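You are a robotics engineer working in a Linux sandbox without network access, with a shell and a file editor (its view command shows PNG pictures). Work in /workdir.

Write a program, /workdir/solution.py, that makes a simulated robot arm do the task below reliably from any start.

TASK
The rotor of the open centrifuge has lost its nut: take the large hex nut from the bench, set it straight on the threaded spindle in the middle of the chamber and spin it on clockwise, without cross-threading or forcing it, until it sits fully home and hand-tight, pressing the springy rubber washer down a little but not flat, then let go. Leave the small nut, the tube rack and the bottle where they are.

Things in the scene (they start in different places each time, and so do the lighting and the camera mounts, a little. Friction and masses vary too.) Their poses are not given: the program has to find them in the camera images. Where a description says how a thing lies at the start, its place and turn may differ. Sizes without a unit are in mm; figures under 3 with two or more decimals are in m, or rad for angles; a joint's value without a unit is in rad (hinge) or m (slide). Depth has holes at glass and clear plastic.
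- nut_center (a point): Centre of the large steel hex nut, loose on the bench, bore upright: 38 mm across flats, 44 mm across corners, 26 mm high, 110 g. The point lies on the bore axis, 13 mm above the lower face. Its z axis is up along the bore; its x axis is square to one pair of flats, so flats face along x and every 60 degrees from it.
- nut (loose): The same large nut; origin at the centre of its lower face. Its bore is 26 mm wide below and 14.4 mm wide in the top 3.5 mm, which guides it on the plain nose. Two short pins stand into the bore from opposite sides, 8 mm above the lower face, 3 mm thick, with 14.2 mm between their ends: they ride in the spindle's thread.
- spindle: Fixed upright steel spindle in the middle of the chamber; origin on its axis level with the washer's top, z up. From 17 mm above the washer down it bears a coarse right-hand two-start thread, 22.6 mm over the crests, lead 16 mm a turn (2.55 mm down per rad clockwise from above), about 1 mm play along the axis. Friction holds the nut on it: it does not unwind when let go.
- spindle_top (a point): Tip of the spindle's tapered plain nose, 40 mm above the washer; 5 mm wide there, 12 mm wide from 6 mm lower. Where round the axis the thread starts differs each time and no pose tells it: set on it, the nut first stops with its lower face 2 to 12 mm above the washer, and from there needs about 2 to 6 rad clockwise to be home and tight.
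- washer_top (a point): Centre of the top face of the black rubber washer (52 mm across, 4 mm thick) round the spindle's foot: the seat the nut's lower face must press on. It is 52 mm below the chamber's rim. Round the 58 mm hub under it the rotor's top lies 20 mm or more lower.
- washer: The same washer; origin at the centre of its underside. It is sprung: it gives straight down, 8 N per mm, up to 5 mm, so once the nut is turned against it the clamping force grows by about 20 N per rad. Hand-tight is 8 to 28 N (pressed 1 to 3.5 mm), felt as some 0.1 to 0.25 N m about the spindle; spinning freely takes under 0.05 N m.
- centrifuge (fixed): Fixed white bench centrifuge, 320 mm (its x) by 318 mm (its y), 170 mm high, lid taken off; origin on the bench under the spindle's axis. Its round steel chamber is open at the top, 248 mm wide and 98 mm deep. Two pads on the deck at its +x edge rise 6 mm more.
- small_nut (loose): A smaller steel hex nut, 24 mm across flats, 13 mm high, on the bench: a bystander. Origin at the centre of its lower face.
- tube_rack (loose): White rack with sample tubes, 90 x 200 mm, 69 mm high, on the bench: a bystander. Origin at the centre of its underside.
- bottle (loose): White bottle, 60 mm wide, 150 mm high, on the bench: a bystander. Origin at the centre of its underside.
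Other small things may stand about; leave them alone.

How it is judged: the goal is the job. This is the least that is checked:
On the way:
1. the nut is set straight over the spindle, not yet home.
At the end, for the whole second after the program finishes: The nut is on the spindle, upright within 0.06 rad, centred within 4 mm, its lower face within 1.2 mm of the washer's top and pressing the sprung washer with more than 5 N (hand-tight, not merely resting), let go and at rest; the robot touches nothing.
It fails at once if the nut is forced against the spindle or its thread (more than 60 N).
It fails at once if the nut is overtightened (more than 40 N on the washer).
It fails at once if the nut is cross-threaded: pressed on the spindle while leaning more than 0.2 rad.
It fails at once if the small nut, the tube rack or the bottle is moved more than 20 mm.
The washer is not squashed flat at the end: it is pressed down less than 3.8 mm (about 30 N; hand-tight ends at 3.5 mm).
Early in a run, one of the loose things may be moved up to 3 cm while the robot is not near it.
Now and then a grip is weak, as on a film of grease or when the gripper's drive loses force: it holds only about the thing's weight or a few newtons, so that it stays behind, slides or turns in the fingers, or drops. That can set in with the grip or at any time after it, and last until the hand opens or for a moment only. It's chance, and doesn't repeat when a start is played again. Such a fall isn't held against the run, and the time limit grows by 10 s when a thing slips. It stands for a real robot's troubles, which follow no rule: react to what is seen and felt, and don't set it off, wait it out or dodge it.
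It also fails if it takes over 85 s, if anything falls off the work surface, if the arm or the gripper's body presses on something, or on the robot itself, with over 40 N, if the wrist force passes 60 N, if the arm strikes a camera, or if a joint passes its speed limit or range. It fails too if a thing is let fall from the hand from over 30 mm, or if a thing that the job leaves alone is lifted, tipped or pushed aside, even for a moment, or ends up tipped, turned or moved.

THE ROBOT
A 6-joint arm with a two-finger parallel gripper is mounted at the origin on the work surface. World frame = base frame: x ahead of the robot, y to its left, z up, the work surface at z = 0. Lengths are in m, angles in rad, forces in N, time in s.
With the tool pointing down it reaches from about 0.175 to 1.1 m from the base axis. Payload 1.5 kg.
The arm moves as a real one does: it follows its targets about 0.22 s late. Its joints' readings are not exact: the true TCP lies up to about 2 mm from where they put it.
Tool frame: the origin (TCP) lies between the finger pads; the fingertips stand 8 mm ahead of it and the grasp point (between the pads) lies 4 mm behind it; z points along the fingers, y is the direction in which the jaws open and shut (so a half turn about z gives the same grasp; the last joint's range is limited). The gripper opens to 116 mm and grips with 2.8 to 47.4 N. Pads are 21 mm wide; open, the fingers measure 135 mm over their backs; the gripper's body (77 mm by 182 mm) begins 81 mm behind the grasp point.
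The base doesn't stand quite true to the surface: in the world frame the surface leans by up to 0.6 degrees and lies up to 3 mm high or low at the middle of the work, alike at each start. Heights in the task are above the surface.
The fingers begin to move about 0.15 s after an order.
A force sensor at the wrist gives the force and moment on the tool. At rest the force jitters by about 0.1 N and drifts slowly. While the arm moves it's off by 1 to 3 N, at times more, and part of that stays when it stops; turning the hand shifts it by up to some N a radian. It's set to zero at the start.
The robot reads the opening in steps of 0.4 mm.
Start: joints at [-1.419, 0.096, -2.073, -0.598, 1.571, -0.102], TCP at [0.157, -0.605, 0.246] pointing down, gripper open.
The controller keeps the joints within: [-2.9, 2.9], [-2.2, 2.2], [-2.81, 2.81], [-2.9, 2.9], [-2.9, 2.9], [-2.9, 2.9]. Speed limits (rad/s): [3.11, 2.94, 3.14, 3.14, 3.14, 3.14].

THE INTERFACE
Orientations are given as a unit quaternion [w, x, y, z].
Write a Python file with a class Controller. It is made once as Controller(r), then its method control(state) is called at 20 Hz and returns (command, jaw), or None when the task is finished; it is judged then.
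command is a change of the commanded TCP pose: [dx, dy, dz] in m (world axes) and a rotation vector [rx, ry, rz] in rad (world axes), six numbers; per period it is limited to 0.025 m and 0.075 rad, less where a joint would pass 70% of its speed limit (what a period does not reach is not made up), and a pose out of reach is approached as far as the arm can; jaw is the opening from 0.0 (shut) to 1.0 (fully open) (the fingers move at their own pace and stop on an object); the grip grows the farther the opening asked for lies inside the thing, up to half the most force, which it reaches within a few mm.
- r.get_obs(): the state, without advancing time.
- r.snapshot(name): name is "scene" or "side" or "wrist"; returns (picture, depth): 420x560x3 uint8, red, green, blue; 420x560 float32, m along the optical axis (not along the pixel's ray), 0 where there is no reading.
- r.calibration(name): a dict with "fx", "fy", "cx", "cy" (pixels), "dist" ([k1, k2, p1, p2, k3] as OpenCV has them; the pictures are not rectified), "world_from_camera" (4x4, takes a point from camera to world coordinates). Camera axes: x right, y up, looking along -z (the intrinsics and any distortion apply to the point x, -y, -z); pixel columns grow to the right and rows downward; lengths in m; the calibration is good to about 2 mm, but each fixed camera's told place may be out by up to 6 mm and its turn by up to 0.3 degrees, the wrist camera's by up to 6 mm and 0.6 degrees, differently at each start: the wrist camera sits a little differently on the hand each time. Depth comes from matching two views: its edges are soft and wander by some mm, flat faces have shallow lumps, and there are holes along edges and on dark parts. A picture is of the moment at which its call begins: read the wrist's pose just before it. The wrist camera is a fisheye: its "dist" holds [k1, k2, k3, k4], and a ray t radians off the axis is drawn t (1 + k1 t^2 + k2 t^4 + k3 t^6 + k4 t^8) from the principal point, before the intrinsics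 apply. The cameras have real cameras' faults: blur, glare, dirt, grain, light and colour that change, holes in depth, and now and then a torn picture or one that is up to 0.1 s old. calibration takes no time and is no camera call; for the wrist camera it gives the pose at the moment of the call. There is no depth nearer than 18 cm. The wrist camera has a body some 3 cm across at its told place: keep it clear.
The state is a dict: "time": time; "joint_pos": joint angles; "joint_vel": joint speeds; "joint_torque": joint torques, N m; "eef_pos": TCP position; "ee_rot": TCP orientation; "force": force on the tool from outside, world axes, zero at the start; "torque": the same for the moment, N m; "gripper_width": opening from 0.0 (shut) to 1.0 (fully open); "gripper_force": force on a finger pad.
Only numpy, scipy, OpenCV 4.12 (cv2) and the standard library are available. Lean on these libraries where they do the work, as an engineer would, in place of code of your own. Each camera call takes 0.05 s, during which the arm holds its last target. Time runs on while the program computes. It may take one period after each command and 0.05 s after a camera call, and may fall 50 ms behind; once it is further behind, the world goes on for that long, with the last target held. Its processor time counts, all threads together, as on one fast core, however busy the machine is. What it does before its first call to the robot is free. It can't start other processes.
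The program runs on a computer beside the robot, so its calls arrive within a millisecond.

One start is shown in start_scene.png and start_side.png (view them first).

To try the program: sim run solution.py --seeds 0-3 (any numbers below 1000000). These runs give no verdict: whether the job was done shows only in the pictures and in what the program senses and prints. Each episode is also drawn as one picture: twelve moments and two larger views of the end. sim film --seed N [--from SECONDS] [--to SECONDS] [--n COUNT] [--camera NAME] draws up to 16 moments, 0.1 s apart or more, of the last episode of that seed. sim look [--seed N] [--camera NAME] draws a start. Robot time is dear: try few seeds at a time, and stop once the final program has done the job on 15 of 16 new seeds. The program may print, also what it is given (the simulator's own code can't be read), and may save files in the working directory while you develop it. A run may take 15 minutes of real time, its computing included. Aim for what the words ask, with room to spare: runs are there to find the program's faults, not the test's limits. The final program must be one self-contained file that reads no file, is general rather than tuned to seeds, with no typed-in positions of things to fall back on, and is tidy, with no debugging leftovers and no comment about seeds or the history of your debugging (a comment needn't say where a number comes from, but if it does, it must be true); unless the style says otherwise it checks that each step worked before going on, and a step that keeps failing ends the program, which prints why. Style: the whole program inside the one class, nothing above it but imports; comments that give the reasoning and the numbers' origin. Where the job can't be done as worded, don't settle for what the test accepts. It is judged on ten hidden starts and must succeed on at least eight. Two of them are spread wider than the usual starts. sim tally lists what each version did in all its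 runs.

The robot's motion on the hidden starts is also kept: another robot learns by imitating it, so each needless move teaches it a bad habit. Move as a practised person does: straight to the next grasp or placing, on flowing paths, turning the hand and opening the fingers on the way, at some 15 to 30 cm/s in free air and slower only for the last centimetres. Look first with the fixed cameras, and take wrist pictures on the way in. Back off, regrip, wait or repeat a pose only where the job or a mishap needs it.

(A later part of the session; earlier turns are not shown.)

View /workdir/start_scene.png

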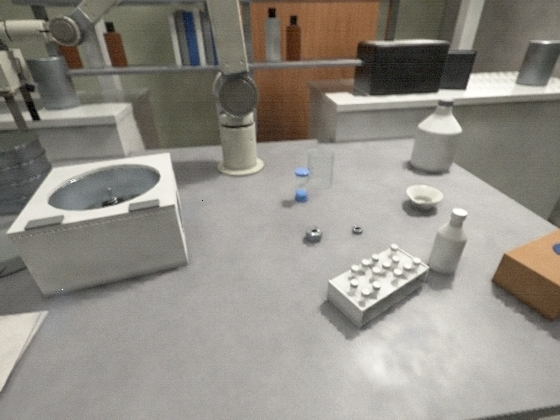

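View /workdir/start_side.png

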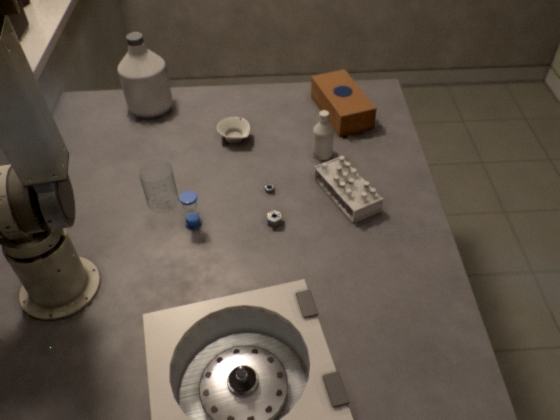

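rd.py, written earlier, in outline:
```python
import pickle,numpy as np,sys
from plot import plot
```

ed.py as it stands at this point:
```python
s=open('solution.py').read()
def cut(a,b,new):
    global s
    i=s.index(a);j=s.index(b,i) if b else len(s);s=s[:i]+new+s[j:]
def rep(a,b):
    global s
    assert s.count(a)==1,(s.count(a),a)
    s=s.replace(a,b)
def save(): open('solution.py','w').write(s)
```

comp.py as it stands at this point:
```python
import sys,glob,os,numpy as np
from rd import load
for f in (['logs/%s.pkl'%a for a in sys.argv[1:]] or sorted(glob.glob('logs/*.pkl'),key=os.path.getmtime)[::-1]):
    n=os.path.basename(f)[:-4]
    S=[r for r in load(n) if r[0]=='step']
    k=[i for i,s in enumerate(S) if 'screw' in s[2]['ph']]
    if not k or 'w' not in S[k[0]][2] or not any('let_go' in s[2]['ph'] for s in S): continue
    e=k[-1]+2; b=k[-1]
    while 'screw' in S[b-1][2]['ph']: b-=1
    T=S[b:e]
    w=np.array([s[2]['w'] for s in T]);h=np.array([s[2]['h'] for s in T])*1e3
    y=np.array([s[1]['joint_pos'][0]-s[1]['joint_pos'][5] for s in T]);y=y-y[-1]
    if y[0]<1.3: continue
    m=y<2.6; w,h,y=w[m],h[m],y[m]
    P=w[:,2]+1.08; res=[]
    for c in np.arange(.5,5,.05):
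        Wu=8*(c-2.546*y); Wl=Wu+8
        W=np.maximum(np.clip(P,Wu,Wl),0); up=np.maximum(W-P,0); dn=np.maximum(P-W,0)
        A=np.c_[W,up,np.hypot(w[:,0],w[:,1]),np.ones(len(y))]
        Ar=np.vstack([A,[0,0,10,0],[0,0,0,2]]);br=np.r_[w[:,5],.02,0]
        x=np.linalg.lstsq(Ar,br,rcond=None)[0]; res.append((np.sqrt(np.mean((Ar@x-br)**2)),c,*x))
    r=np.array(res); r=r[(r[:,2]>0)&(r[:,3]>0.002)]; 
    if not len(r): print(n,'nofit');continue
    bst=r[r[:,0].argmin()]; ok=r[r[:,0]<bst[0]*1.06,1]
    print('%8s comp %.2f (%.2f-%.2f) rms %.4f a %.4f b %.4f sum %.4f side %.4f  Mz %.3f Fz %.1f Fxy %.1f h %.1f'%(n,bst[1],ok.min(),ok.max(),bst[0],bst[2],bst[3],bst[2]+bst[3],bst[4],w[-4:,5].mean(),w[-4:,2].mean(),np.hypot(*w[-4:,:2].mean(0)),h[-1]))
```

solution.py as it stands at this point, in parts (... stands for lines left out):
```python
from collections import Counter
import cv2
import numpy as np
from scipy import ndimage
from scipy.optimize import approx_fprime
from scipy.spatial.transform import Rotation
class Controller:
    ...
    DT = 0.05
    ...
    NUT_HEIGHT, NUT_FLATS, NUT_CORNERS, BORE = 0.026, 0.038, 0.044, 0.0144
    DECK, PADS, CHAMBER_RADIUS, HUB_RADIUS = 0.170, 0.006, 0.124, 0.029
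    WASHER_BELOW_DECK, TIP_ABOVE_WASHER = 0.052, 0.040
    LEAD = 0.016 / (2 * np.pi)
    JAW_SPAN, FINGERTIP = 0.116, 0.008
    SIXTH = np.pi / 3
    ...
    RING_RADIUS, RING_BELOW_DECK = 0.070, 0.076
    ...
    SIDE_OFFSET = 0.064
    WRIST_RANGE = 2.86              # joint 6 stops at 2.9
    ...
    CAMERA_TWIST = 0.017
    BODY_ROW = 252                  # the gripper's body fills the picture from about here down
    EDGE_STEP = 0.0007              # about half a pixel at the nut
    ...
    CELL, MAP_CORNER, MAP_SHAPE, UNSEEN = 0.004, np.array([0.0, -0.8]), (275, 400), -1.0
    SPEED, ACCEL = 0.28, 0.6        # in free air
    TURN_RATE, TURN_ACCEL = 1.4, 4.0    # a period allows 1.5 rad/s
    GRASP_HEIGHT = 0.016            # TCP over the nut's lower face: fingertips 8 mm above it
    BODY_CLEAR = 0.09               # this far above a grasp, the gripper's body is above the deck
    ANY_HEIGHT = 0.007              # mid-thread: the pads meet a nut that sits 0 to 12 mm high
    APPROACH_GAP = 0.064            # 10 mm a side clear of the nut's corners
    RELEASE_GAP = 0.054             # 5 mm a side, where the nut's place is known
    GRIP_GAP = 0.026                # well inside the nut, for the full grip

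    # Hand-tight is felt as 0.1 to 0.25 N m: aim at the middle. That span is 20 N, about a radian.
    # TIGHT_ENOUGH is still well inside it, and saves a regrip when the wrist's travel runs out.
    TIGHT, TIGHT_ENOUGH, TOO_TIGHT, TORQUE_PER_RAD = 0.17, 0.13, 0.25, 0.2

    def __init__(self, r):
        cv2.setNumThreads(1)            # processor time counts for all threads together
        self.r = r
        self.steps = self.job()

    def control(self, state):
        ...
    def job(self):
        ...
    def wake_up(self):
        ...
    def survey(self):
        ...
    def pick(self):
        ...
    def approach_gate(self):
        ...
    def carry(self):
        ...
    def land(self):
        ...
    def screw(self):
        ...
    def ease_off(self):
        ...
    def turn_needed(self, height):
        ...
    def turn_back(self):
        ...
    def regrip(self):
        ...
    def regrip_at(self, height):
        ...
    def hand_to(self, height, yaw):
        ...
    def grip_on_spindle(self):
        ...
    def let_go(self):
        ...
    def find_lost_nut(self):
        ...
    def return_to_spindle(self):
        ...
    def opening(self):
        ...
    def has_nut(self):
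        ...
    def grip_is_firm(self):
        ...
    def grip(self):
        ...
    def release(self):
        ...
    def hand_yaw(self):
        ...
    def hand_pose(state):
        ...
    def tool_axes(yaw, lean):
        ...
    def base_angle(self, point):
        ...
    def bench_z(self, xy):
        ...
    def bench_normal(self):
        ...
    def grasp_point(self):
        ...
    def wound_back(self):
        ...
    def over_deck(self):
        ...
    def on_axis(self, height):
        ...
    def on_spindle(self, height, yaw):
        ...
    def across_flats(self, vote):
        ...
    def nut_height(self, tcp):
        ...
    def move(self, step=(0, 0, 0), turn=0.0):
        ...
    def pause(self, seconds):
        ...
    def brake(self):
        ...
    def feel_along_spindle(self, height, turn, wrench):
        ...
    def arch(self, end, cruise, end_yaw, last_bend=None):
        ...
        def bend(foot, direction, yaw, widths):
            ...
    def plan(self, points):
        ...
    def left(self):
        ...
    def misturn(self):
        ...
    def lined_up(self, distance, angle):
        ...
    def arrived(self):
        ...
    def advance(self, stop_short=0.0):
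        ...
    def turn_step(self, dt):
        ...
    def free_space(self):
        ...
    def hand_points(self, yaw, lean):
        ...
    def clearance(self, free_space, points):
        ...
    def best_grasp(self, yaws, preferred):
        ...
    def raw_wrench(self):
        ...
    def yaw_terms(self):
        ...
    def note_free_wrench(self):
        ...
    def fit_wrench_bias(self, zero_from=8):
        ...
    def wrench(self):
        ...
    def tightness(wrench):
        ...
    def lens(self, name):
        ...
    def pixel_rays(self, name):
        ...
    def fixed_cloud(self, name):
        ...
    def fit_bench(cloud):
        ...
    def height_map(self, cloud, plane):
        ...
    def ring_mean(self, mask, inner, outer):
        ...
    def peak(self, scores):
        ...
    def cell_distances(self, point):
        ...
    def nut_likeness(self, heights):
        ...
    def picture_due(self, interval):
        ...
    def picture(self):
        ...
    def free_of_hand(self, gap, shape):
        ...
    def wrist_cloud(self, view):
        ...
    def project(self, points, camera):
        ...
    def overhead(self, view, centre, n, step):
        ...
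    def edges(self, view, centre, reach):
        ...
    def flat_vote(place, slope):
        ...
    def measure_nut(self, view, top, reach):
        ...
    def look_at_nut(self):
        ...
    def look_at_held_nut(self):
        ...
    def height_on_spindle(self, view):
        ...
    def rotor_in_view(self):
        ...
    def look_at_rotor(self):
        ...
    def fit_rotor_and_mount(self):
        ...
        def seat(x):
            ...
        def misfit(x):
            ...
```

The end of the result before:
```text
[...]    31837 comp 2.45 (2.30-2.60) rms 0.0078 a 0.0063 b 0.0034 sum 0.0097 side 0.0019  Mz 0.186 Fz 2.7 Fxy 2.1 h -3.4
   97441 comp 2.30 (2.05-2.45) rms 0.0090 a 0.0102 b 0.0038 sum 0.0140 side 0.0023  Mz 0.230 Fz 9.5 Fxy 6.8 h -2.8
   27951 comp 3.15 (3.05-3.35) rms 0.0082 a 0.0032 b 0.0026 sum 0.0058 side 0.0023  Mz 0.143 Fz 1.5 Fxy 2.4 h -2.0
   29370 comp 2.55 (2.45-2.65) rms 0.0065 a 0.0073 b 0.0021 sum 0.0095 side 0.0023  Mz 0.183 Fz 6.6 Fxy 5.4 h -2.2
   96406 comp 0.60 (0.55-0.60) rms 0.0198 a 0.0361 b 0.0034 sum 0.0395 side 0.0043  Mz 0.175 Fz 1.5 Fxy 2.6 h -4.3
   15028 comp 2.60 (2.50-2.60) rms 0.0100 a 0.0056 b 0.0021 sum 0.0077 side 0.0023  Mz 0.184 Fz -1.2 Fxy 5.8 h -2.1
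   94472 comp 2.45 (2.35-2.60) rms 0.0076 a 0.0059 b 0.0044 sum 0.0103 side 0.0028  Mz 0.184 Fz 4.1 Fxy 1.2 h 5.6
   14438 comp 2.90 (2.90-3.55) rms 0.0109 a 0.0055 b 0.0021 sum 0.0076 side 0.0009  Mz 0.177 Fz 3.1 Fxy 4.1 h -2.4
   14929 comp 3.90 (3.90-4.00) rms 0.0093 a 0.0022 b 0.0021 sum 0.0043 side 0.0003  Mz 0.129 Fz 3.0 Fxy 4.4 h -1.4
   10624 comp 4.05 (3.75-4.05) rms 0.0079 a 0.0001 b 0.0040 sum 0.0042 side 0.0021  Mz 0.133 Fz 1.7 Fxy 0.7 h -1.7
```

```bash
cd /workdir && cat > comp.py <<'E'
import sys,glob,os,numpy as np,cv2
from rd import load
rows=[]
for f in (['logs/%s.pkl'%a for a in sys.argv[1:]] or sorted(glob.glob('logs/*.pkl'),key=os.path.getmtime)[::-1]):
    n=os.path.basename(f)[:-4]
    S=[r for r in load(n) if r[0]=='step']
    k=[i for i,s in enumerate(S) if 'screw' in s[2]['ph']]
    if not k or 'w' not in S[k[0]][2] or not any('let_go' in s[2]['ph'] for s in S): continue
    e=k[-1]+2; b=k[-1]
    while 'screw' in S[b-1][2]['ph']: b-=1
    T=S[b:e]
    w=np.array([s[2]['w'] for s in T]);h=np.array([s[2]['h'] for s in T])*1e3
    y=np.array([s[1]['joint_pos'][0]-s[1]['joint_pos'][5] for s in T]);y=y-y[-1]
    if y[0]<1.3: continue
    tot=y[0]
    m=y<2.8; w,h,y=w[m],h[m],y[m]
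    z=h+w[:,2]/35; z=z-z[-3:].mean(); res=[]
    for c in np.arange(.5,5,.05):
        W=np.maximum(8*(c-z),0); up=np.maximum(W-w[:,2]-1.08,0)
        A=np.c_[W,up,np.hypot(w[:,0],w[:,1]),np.ones(len(y))]
        Ar=np.vstack([A,[0,20,0,0],[0,0,10,0],[0,0,0,2]]);br=np.r_[w[:,5],.08,.02,0]
        x=np.linalg.lstsq(Ar,br,rcond=None)[0]; res.append((np.sqrt(np.mean((Ar@x-br)**2)),c,*x))
    r=np.array(res)
    bst=r[r[:,0].argmin()]; ok=r[r[:,0]<bst[0]*1.06,1]
    print('%8s comp %.2f (%.2f-%.2f) rms %.4f a %.4f b %.4f sum %.4f side %.4f  Mz %.3f Fz %.1f Fxy %.1f h %.1f turn %.2f'%(n,bst[1],ok.min(),ok.max(),bst[0],bst[2],bst[3],bst[2]+bst[3],bst[4],w[-4:,5].mean(),w[-4:,2].mean(),np.hypot(*w[-4:,:2].mean(0)),h[-1],tot))
    im=np.full((260,400,3),255,np.uint8)
    X=lambda y:(390-y*135).astype(int)
    for v in (0,.1,.2): cv2.line(im,(0,int(230-v*900)),(400,int(230-v*900)),(220,220,220))
    for v in (0,1,2): cv2.line(im,(390-v*135,0),(390-v*135,260),(220,220,220))
    for val,col in ((w[:,5]*900,(0,0,255)),(w[:,2]*9,(0,160,0)),((z+y*0-2.546*y+2)*45,(255,0,0)),(np.hypot(w[:,0],w[:,1])*9,(170,170,170))):
        cv2.polylines(im,[np.c_[X(y),230-val].astype(np.int32)],False,col,1,cv2.LINE_AA)
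    cv2.putText(im,n,(5,15),0,.5,(0,0,0)); rows.append(im)
while len(rows)%4: rows.append(rows[0]*0)
cv2.imwrite('a.png',np.vstack([np.hstack(rows[i:i+4]) for i in range(0,len(rows),4)]))
E
python3 comp.py
```

View /workdir/a.png

```text
    7015 comp 3.05 (2.75-3.35) rms 0.0103 a 0.0035 b 0.0031 sum 0.0066 side 0.0025  Mz 0.144 Fz 1.4 Fxy 3.8 h -1.2 turn 3.12
   12775 comp 2.05 (2.00-2.15) rms 0.0104 a 0.0079 b 0.0028 sum 0.0107 side 0.0040  Mz 0.186 Fz 6.1 Fxy 6.6 h 5.4 turn 1.43
    3224 comp 2.20 (1.90-2.30) rms 0.0084 a 0.0064 b 0.0034 sum 0.0098 side 0.0024  Mz 0.161 Fz 5.7 Fxy 5.0 h 1.8 turn 1.43
    9591 comp 2.35 (2.05-2.50) rms 0.0079 a 0.0057 b 0.0036 sum 0.0093 side 0.0020  Mz 0.184 Fz -0.3 Fxy 4.4 h -1.6 turn 5.44
   10141 comp 2.20 (2.05-2.35) rms 0.0088 a 0.0066 b 0.0039 sum 0.0104 side 0.0011  Mz 0.182 Fz 0.6 Fxy 2.7 h 4.4 turn 1.40
    1333 comp 2.25 (2.15-2.40) rms 0.0071 a 0.0072 b 0.0039 sum 0.0111 side 0.0026  Mz 0.199 Fz -0.2 Fxy 1.1 h -2.6 turn 3.16
   97798 comp 2.10 (1.90-2.30) rms 0.0136 a 0.0089 b 0.0031 sum 0.0120 side 0.0020  Mz 0.207 Fz 3.9 Fxy 1.4 h -2.5 turn 4.72
   30013 comp 2.25 (2.00-2.50) rms 0.0126 a 0.0072 b 0.0027 sum 0.0099 side 0.0000  Mz 0.199 Fz -1.1 Fxy 1.8 h -2.0 turn 4.10
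   21504 comp 2.95 (2.75-3.25) rms 0.0096 a 0.0056 b 0.0025 sum 0.0080 side 0.0039  Mz 0.172 Fz 6.0 Fxy 2.2 h -0.7 turn 4.95
   31837 comp 2.50 (2.30-2.70) rms 0.0089 a 0.0053 b 0.0041 sum 0.0094 side 0.0025  Mz 0.186 Fz 2.7 Fxy 2.1 h -3.4 turn 4.48
   97441 comp 2.00 (1.85-2.10) rms 0.0108 a 0.0115 b 0.0042 sum 0.0157 side 0.0030  Mz 0.230 Fz 9.5 Fxy 6.8 h -2.8 turn 5.39
   27951 comp 1.95 (1.75-2.10) rms 0.0087 a 0.0066 b 0.0033 sum 0.0099 side 0.0024  Mz 0.143 Fz 1.5 Fxy 2.4 h -2.0 turn 5.72
   29370 comp 2.05 (1.95-2.20) rms 0.0073 a 0.0083 b 0.0041 sum 0.0124 side 0.0031  Mz 0.183 Fz 6.6 Fxy 5.4 h -2.2 turn 5.21
   96406 comp 1.70 (1.65-1.75) rms 0.0069 a 0.0092 b 0.0038 sum 0.0130 side 0.0020  Mz 0.175 Fz 1.5 Fxy 2.6 h -4.3 turn 4.86
   15028 comp 2.25 (2.05-2.45) rms 0.0078 a 0.0053 b 0.0039 sum 0.0091 side 0.0024  Mz 0.184 Fz -1.2 Fxy 5.8 h -2.1 turn 4.83
   94472 comp 2.10 (1.90-2.30) rms 0.0105 a 0.0074 b 0.0042 sum 0.0116 side 0.0036  Mz 0.184 Fz 4.1 Fxy 1.2 h 5.6 turn 1.48
   14438 comp 1.80 (1.70-1.95) rms 0.0081 a 0.0091 b 0.0040 sum 0.0131 side 0.0008  Mz 0.177 Fz 3.1 Fxy 4.1 h -2.4 turn 5.33
   14929 comp 1.80 (1.65-1.95) rms 0.0075 a 0.0062 b 0.0038 sum 0.0100 side 0.0015  Mz 0.129 Fz 3.0 Fxy 4.4 h -1.4 turn 4.62
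   10624 comp 1.80 (1.70-2.05) rms 0.0066 a 0.0062 b 0.0036 sum 0.0098 side 0.0024  Mz 0.133 Fz 1.7 Fxy 0.7 h -1.7 turn 5.68
```

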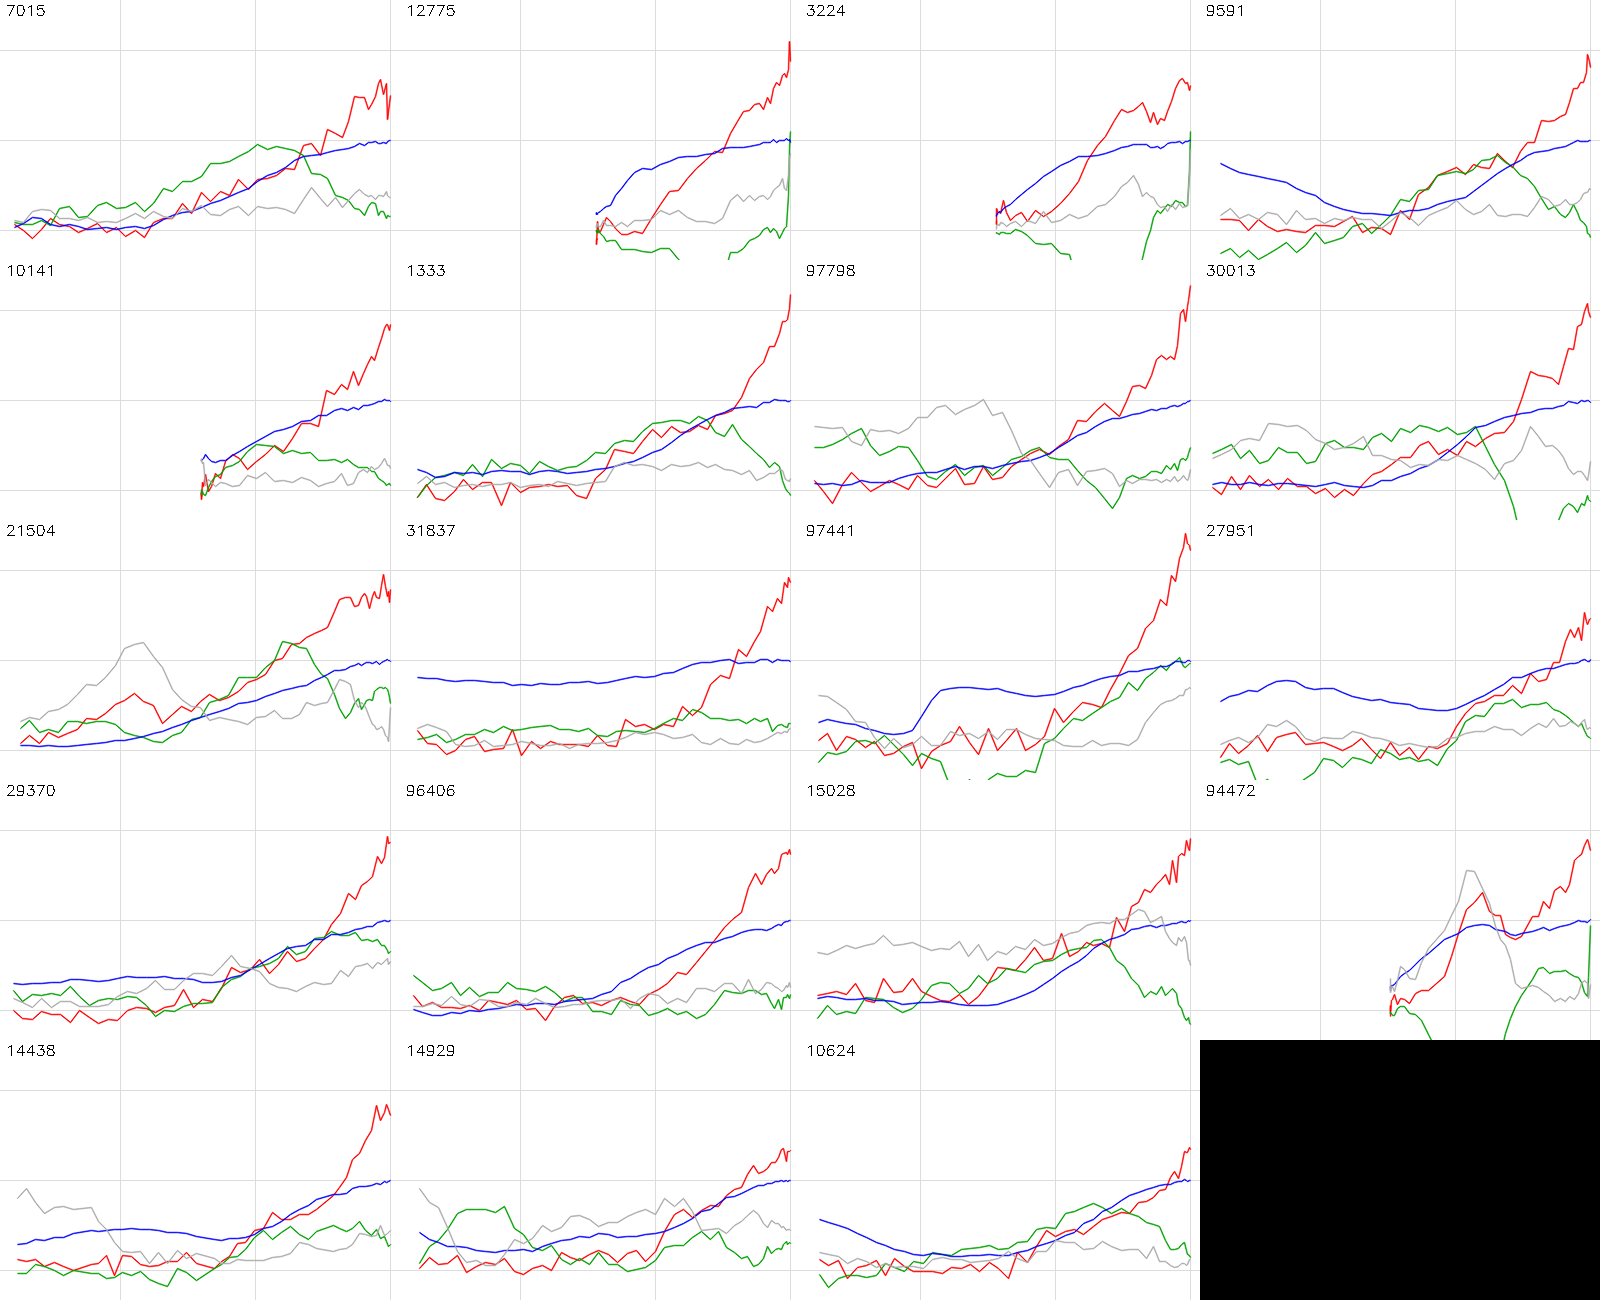

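```bash
cd /workdir && cat > e.py <<'E'
from ed import *
cut("    # Hand-tight is felt as 0.1","    def __init__",'''    # Hand-tight is felt as 0.1 to 0.25 N m. Friction scales the torque, so aim at the geometric
    # middle. TIGHT_ENOUGH is still inside, and saves a regrip when the wrist's travel runs out.
    # The torque grows by about 0.01 N m a newton, and the force by 20 N a radian.
    TIGHT, TIGHT_ENOUGH, TOO_TIGHT, TORQUE_PER_RAD = 0.16, 0.12, 0.25, 0.2

''')
save()
E
python3 e.py; sim run solution.py --seeds 100-103
```

```text
seed 100: ran (17.95 s)
  peaks (forces smoothed over 0.04 s; joint_speed as a share of its limit): {'wrist_N': 6.01, 'joint_speed': 0.45}
  printed:
    The nut is home: 0.152 N m, washer pressed 2.4 mm by depth.
seed 101: ran (18.31 s, 0.16 s of it while the program computed)
  peaks (forces smoothed over 0.04 s; joint_speed as a share of its limit): {'wrist_N': 12.15, 'joint_speed': 0.45}
  printed:
    The nut is home: 0.167 N m, washer pressed 2.5 mm by depth.
seed 102: ran (18.0 s, 0.05 s of it while the program computed)
  peaks (forces smoothed over 0.04 s; joint_speed as a share of its limit): {'wrist_N': 10.64, 'joint_speed': 0.57}
  printed:
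    The nut is home: 0.174 N m, washer pressed 2.4 mm by depth.
seed 103: ran (20.0 s)
  peaks (forces smoothed over 0.04 s; joint_speed as a share of its limit): {'wrist_N': 5.9, 'joint_speed': 0.6}
  printed:
    The nut is not in the hand at 5.5 s: looking for it.
    The nut is home: 0.180 N m, washer pressed 1.9 mm by depth.
seed 100 drawn, picture: /workdir/pics/film_43_100.png
seed 101 drawn, picture: /workdir/pics/film_43_101.png
seed 102 drawn, picture: /workdir/pics/film_43_102.png
seed 103 drawn, picture: /workdir/pics/film_43_103.png
4 run
```

View /workdir/pics/film_43_103.png

View /workdir/pics/film_43_101.png

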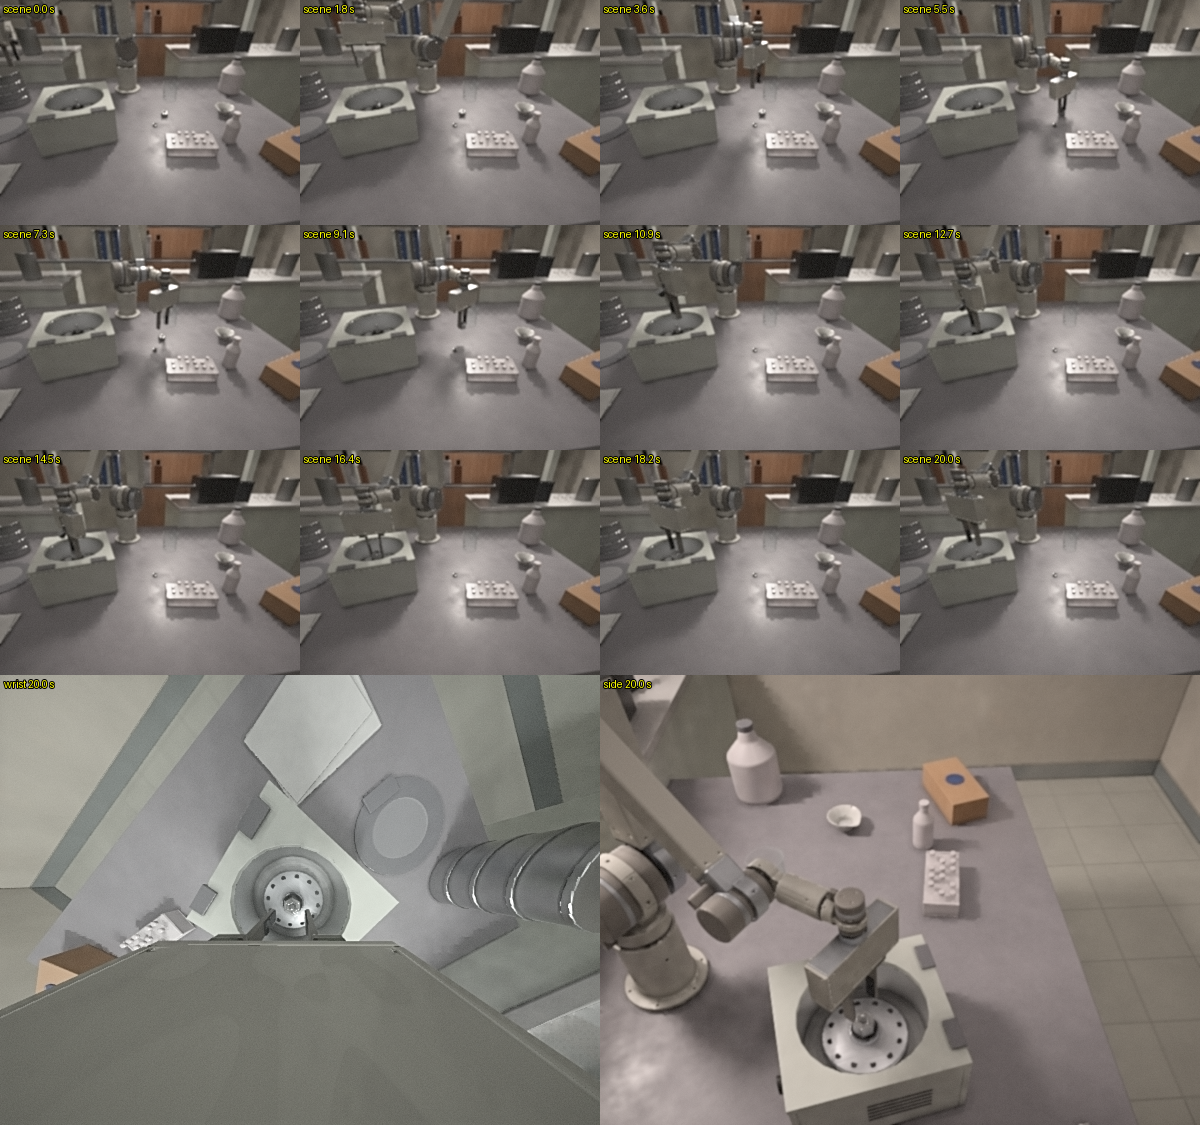

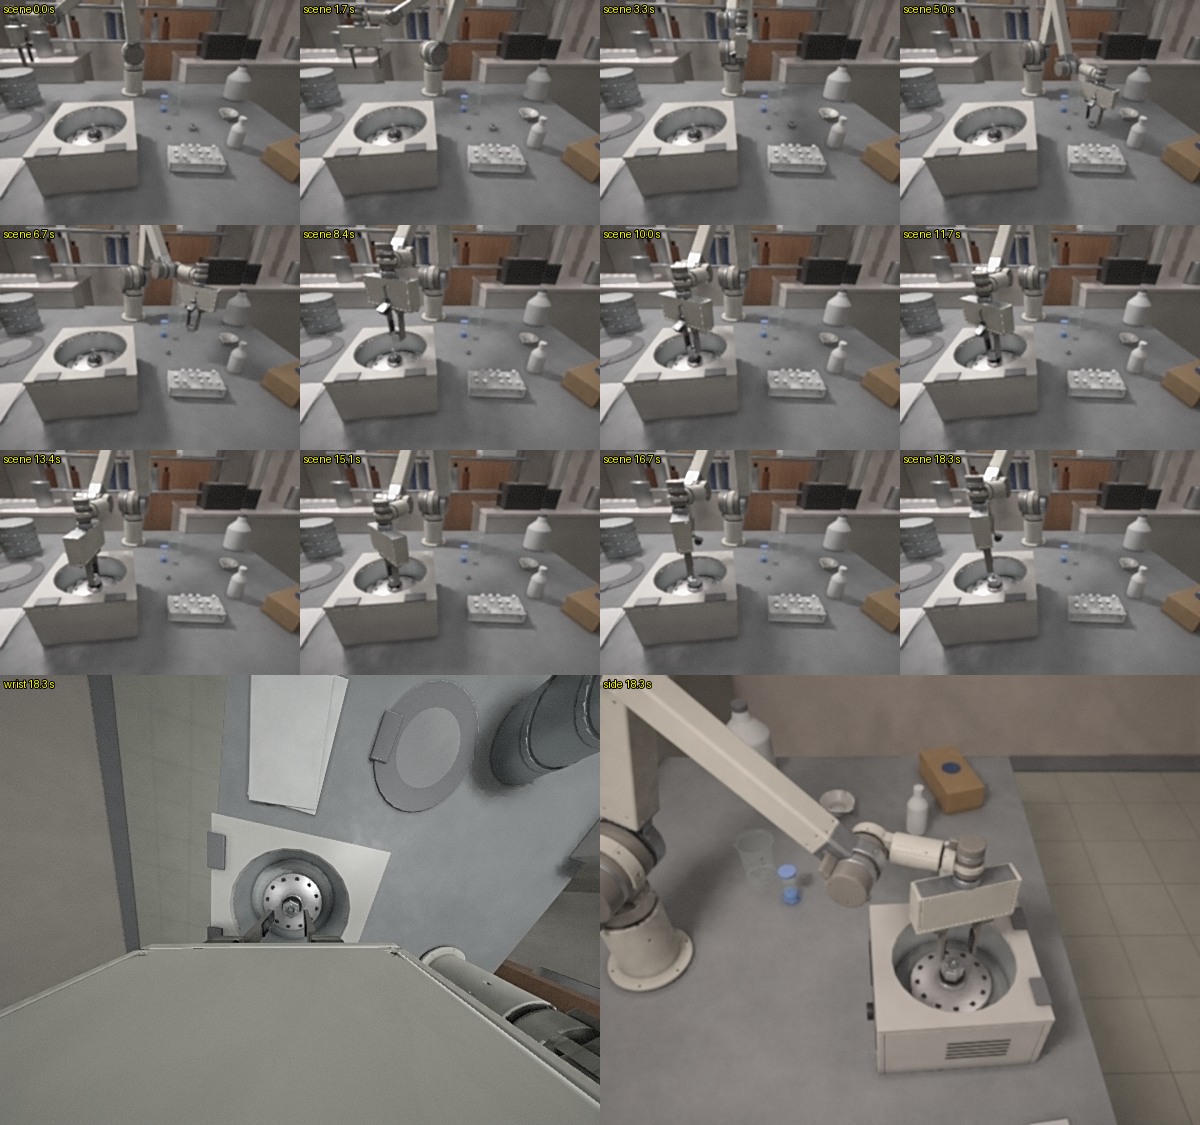

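```bash
cd /workdir && sim run solution.py --seeds 104-109
```

```text
seed 104: ran (17.3 s, 0.1 s of it while the program computed)
  peaks (forces smoothed over 0.04 s; joint_speed as a share of its limit): {'wrist_N': 5.35, 'joint_speed': 0.45}
  printed:
    The nut is home: 0.176 N m, washer pressed 3.0 mm by depth.
seed 105: ran (16.85 s, 0.1 s of it while the program computed)
  peaks (forces smoothed over 0.04 s; joint_speed as a share of its limit): {'wrist_N': 12.69, 'joint_speed': 0.6}
  printed:
    The nut is home: 0.142 N m, washer pressed 1.9 mm by depth.
seed 106: ran (18.15 s)
  peaks (forces smoothed over 0.04 s; joint_speed as a share of its limit): {'wrist_N': 7.01, 'joint_speed': 0.45}
  printed:
    The nut is home: 0.169 N m, washer pressed 2.3 mm by depth.
seed 107: ran (17.35 s)
  peaks (forces smoothed over 0.04 s; joint_speed as a share of its limit): {'wrist_N': 6.78, 'joint_speed': 0.45}
  printed:
    The nut is home: 0.133 N m, washer pressed 2.5 mm by depth.
seed 108: ran (17.45 s)
  peaks (forces smoothed over 0.04 s; joint_speed as a share of its limit): {'wrist_N': 7.56, 'joint_speed': 0.58}
  printed:
    The nut is home: 0.171 N m, washer pressed 2.1 mm by depth.
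seed 109: ran (18.76 s, 0.06 s of it while the program computed)
  peaks (forces smoothed over 0.04 s; joint_speed as a share of its limit): {'wrist_N': 7.67, 'joint_speed': 0.6}
  printed:
    The nut is home: 0.151 N m, washer pressed 2.1 mm by depth.
seed 104 drawn, picture: /workdir/pics/film_49_104.png
seed 105 drawn, picture: /workdir/pics/film_49_105.png
seed 106 drawn, picture: /workdir/pics/film_49_106.png
seed 107 drawn, picture: /workdir/pics/film_49_107.png
seed 108 drawn, picture: /workdir/pics/film_49_108.png
seed 109 drawn, picture: /workdir/pics/film_49_109.png
6 run
```

```bash
cd /workdir && sim run solution.py --seeds 110-115
```

```text
seed 110: ran (20.65 s, 0.05 s of it while the program computed)
  peaks (forces smoothed over 0.04 s; joint_speed as a share of its limit): {'wrist_N': 29.3, 'joint_speed': 0.6}
  printed:
    The nut is home: 0.175 N m, washer pressed 2.6 mm by depth.
seed 111: ran (17.59 s, 0.09 s of it while the program computed)
  peaks (forces smoothed over 0.04 s; joint_speed as a share of its limit): {'wrist_N': 9.54, 'joint_speed': 0.45}
  printed:
    The nut is home: 0.175 N m, washer pressed 3.1 mm by depth.
seed 112: ran (17.2 s)
  peaks (forces smoothed over 0.04 s; joint_speed as a share of its limit): {'wrist_N': 13.14, 'joint_speed': 0.45}
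  printed:
    The nut is home: 0.167 N m, washer pressed 2.7 mm by depth.
seed 113: ran (18.0 s)
  peaks (forces smoothed over 0.04 s; joint_speed as a share of its limit): {'wrist_N': 13.07, 'joint_speed': 0.45}
  printed:
    The nut is home: 0.162 N m, washer pressed 2.0 mm by depth.
seed 114: ran (17.65 s)
  peaks (forces smoothed over 0.04 s; joint_speed as a share of its limit): {'wrist_N': 8.35, 'joint_speed': 0.45}
  printed:
    The nut is home: 0.150 N m, washer pressed 2.4 mm by depth.
seed 115: ran (17.3 s)
  peaks (forces smoothed over 0.04 s; joint_speed as a share of its limit): {'wrist_N': 14.2, 'joint_speed': 0.41}
  printed:
    Taking a fresh grip on the spindle at 9.9 s.
    The nut is home: 0.136 N m, washer pressed 2.0 mm by depth.
seed 110 drawn, picture: /workdir/pics/film_55_110.png
seed 111 drawn, picture: /workdir/pics/film_55_111.png
seed 112 drawn, picture: /workdir/pics/film_55_112.png
seed 113 drawn, picture: /workdir/pics/film_55_113.png
seed 114 drawn, picture: /workdir/pics/film_55_114.png
seed 115 drawn, picture: /workdir/pics/film_55_115.png
6 run
```

```bash
cd /workdir && python3 - <<'E'
import cv2,glob,numpy as np
ims=[]
for s in range(100,116):
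    im=cv2.imread(sorted(glob.glob(f'pics/film_*_{s}.png'))[-1]); c=cv2.resize(im[675:,600:],(480,360),interpolation=cv2.INTER_AREA)
    w=cv2.resize(im[865:945,252:332],(140,140),interpolation=cv2.INTER_CUBIC); c[220:,:140]=w
    cv2.putText(c,str(s),(400,25),0,.8,(0,255,255),2); ims.append(c)
cv2.imwrite('a.png',np.vstack([np.hstack(ims[i:i+4]) for i in range(0,16,4)]))
E
sim tally | tail -4; sim film --seed 110 --from 8 --to 15.5 --n 16 --camera side
```

View /workdir/a.png

View /workdir/pics/film_55_110.png

```text
version 16, i2.py: 1 runs, on seeds 21; peak wrist force 9 N, highest fall 11 mm, largest shift of a thing to be left alone 0 mm
version 17, i1.py: 1 runs, on seeds 21; peak wrist force 11 N, highest fall 11 mm, largest shift of a thing to be left alone 0 mm
version 18, i1.py: 1 runs, on seeds 21; peak wrist force 11 N, highest fall 11 mm, largest shift of a thing to be left alone 0 mm
version 19, solution.py as it stands: 16 runs, on seeds 100-115; peak wrist force 29 N, highest fall 0 mm, largest shift of a thing to be left alone 0 mm
picture: /workdir/pics/part_1_110.png
```

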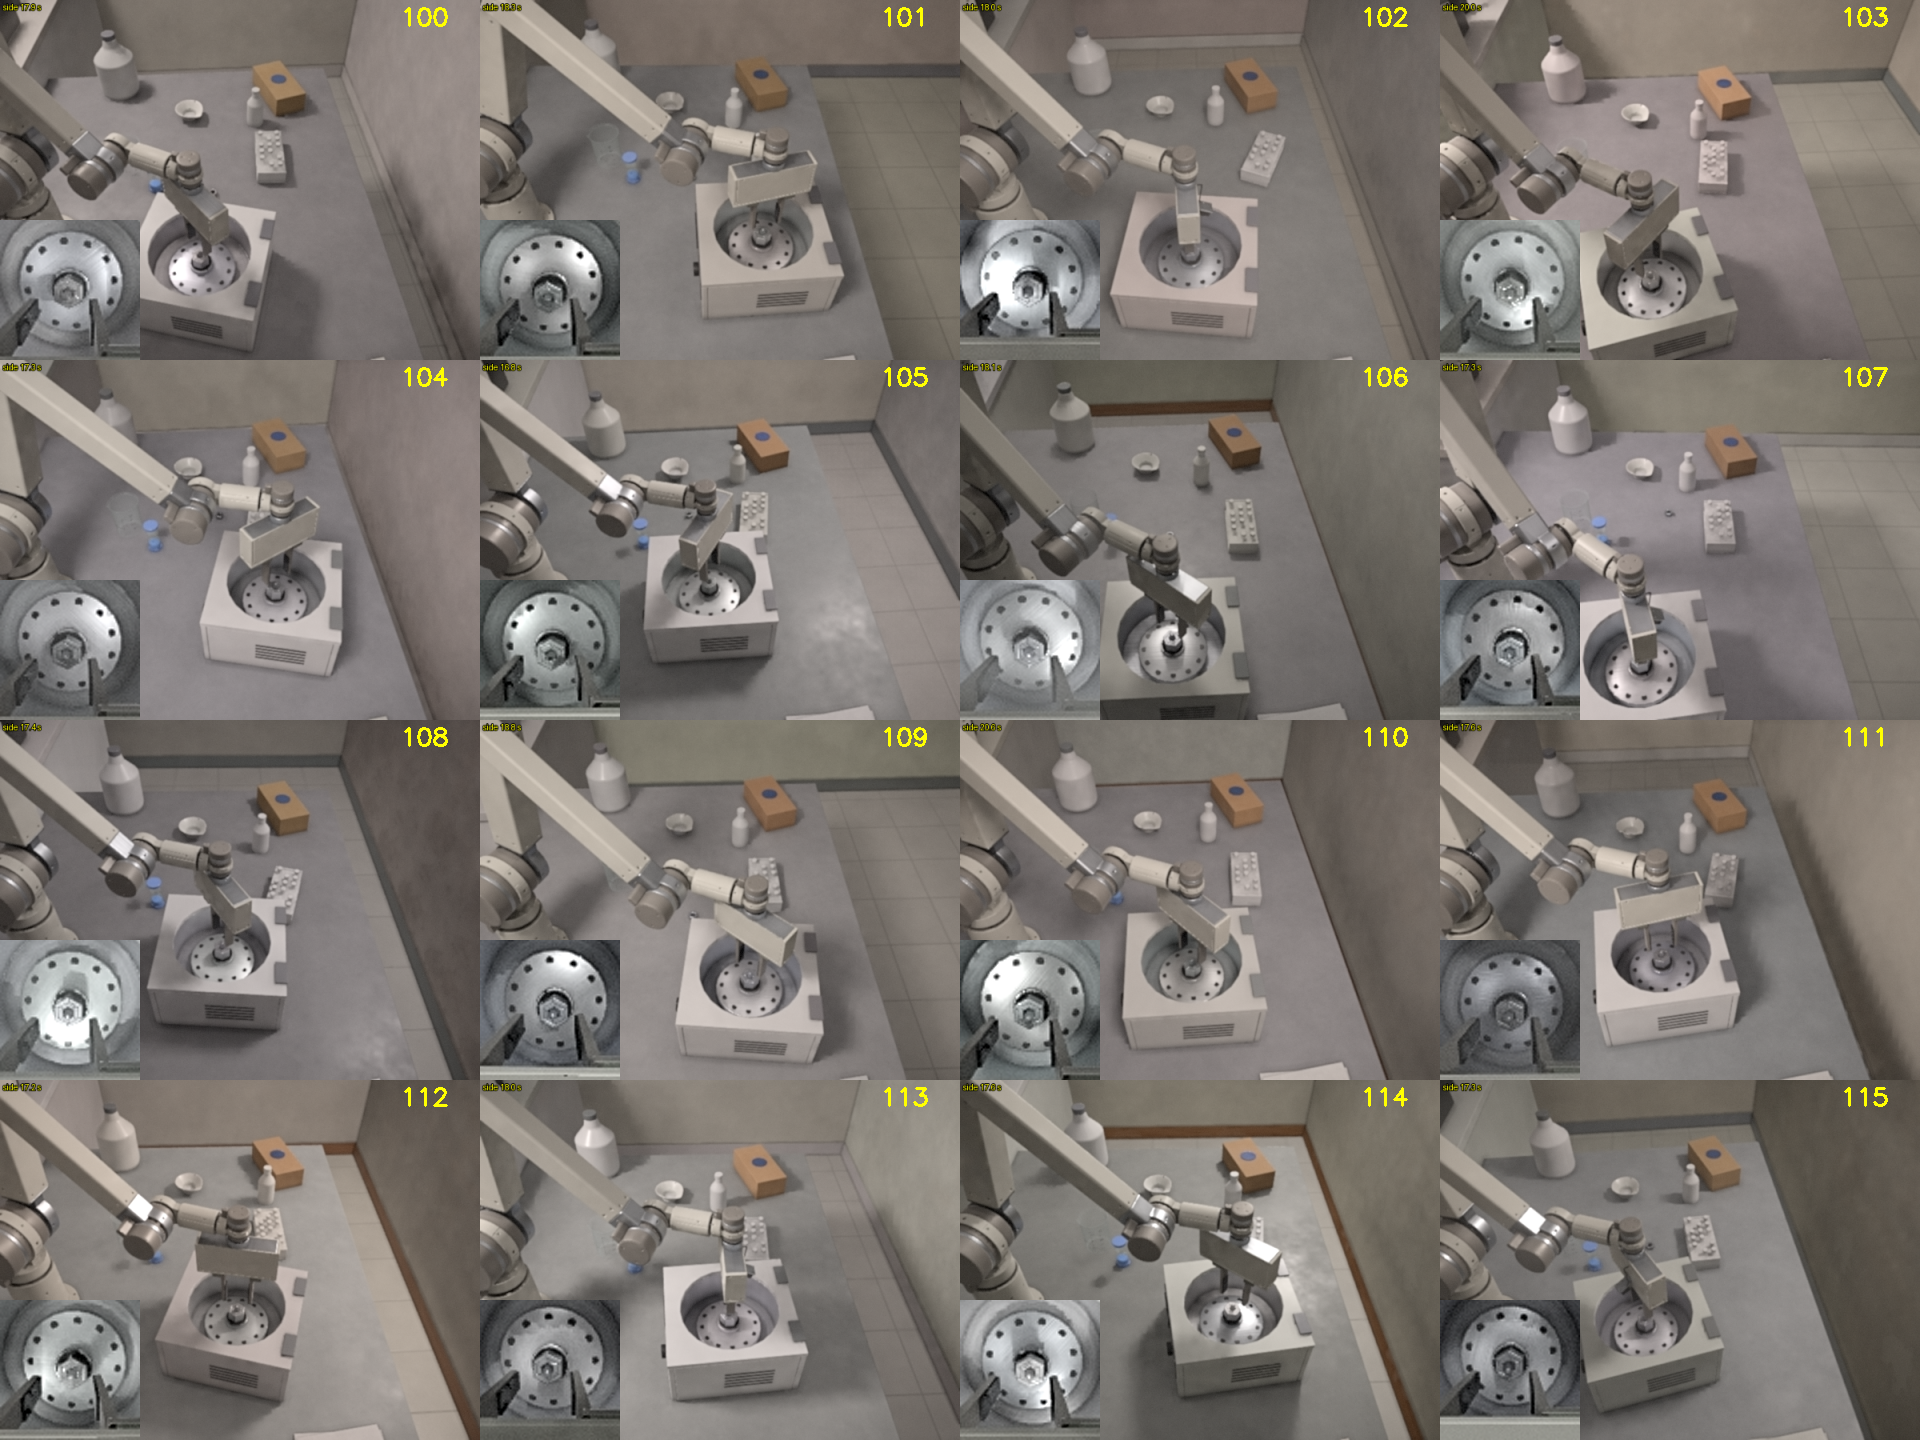

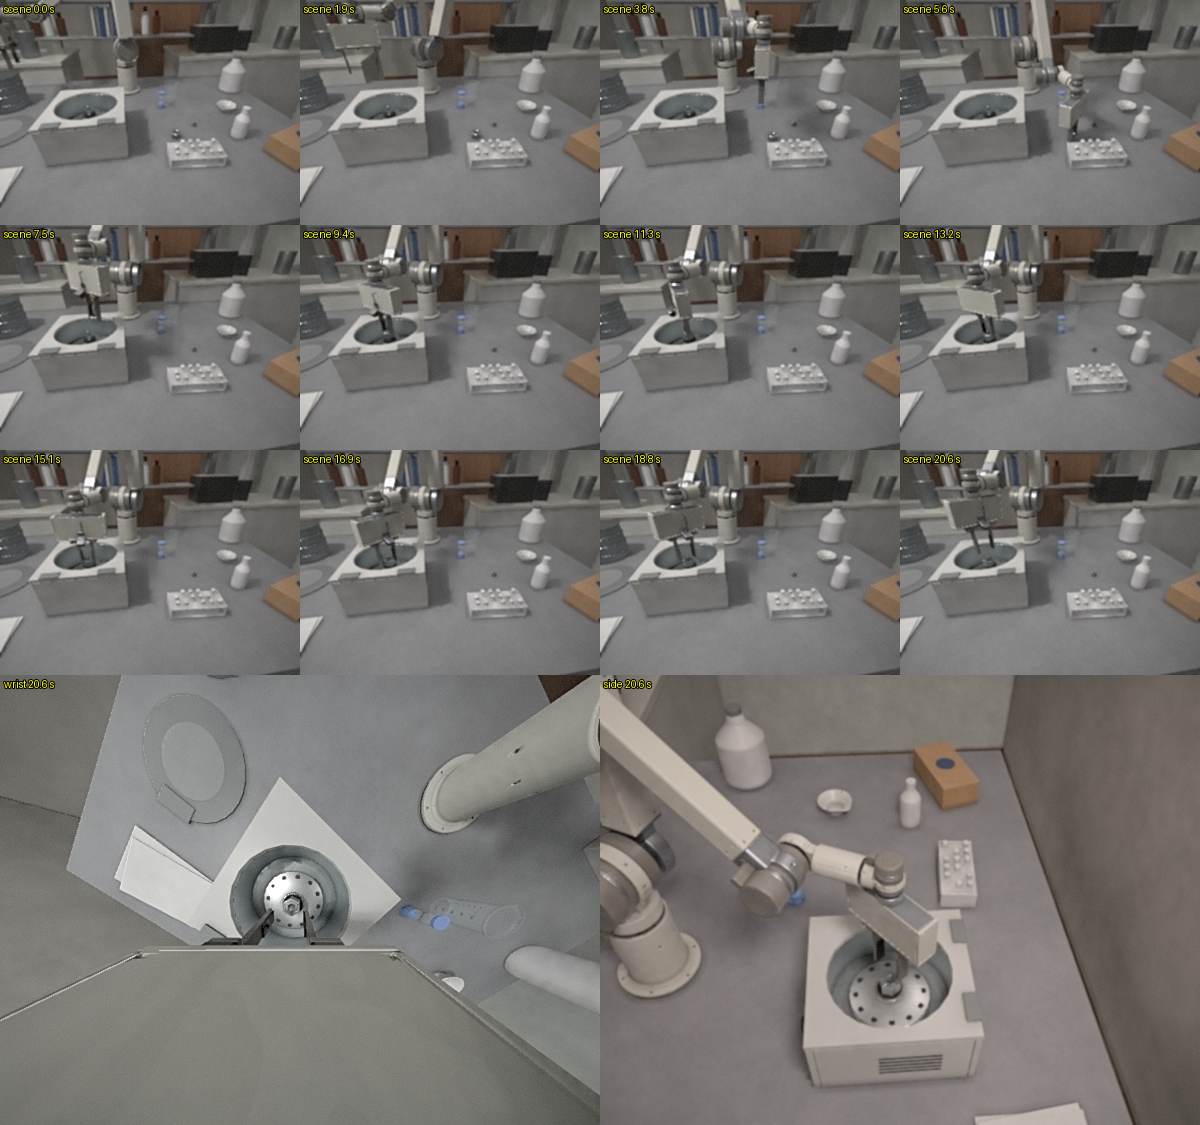

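```bash
cd /workdir && sim film --seed 110 --from 14 --to 20 --n 16 --camera side; python3 -c "import ast;print([type(n).__name__ for n in ast.parse(open('solution.py').read()).body])"; grep -n -i "seed\|debug\|open(" solution.py; sim tally | head -3
```

View /workdir/pics/part_2_110.png

```text
picture: /workdir/pics/part_2_110.png
['ImportFrom', 'Import', 'Import', 'ImportFrom', 'ImportFrom', 'ImportFrom', 'ClassDef']
versions 1-7: 28 runs
version 8, i1.py: 1 runs, on seeds 14; peak wrist force 3 N, highest fall 147 mm, largest shift of a thing to be left alone 0 mm
version 9, i2.py: 1 runs, on seeds 15; peak wrist force 45 N, highest fall 0 mm, largest shift of a thing to be left alone 0 mm
```

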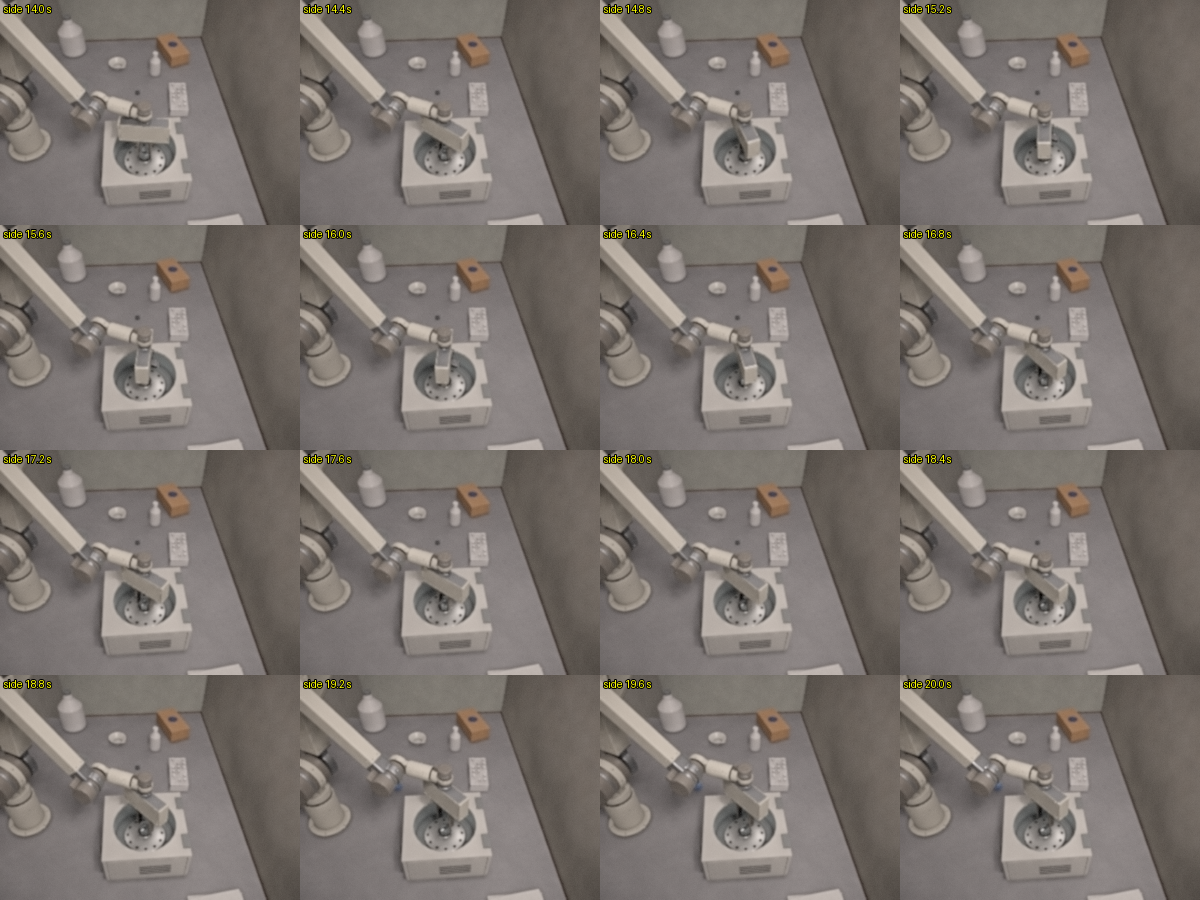

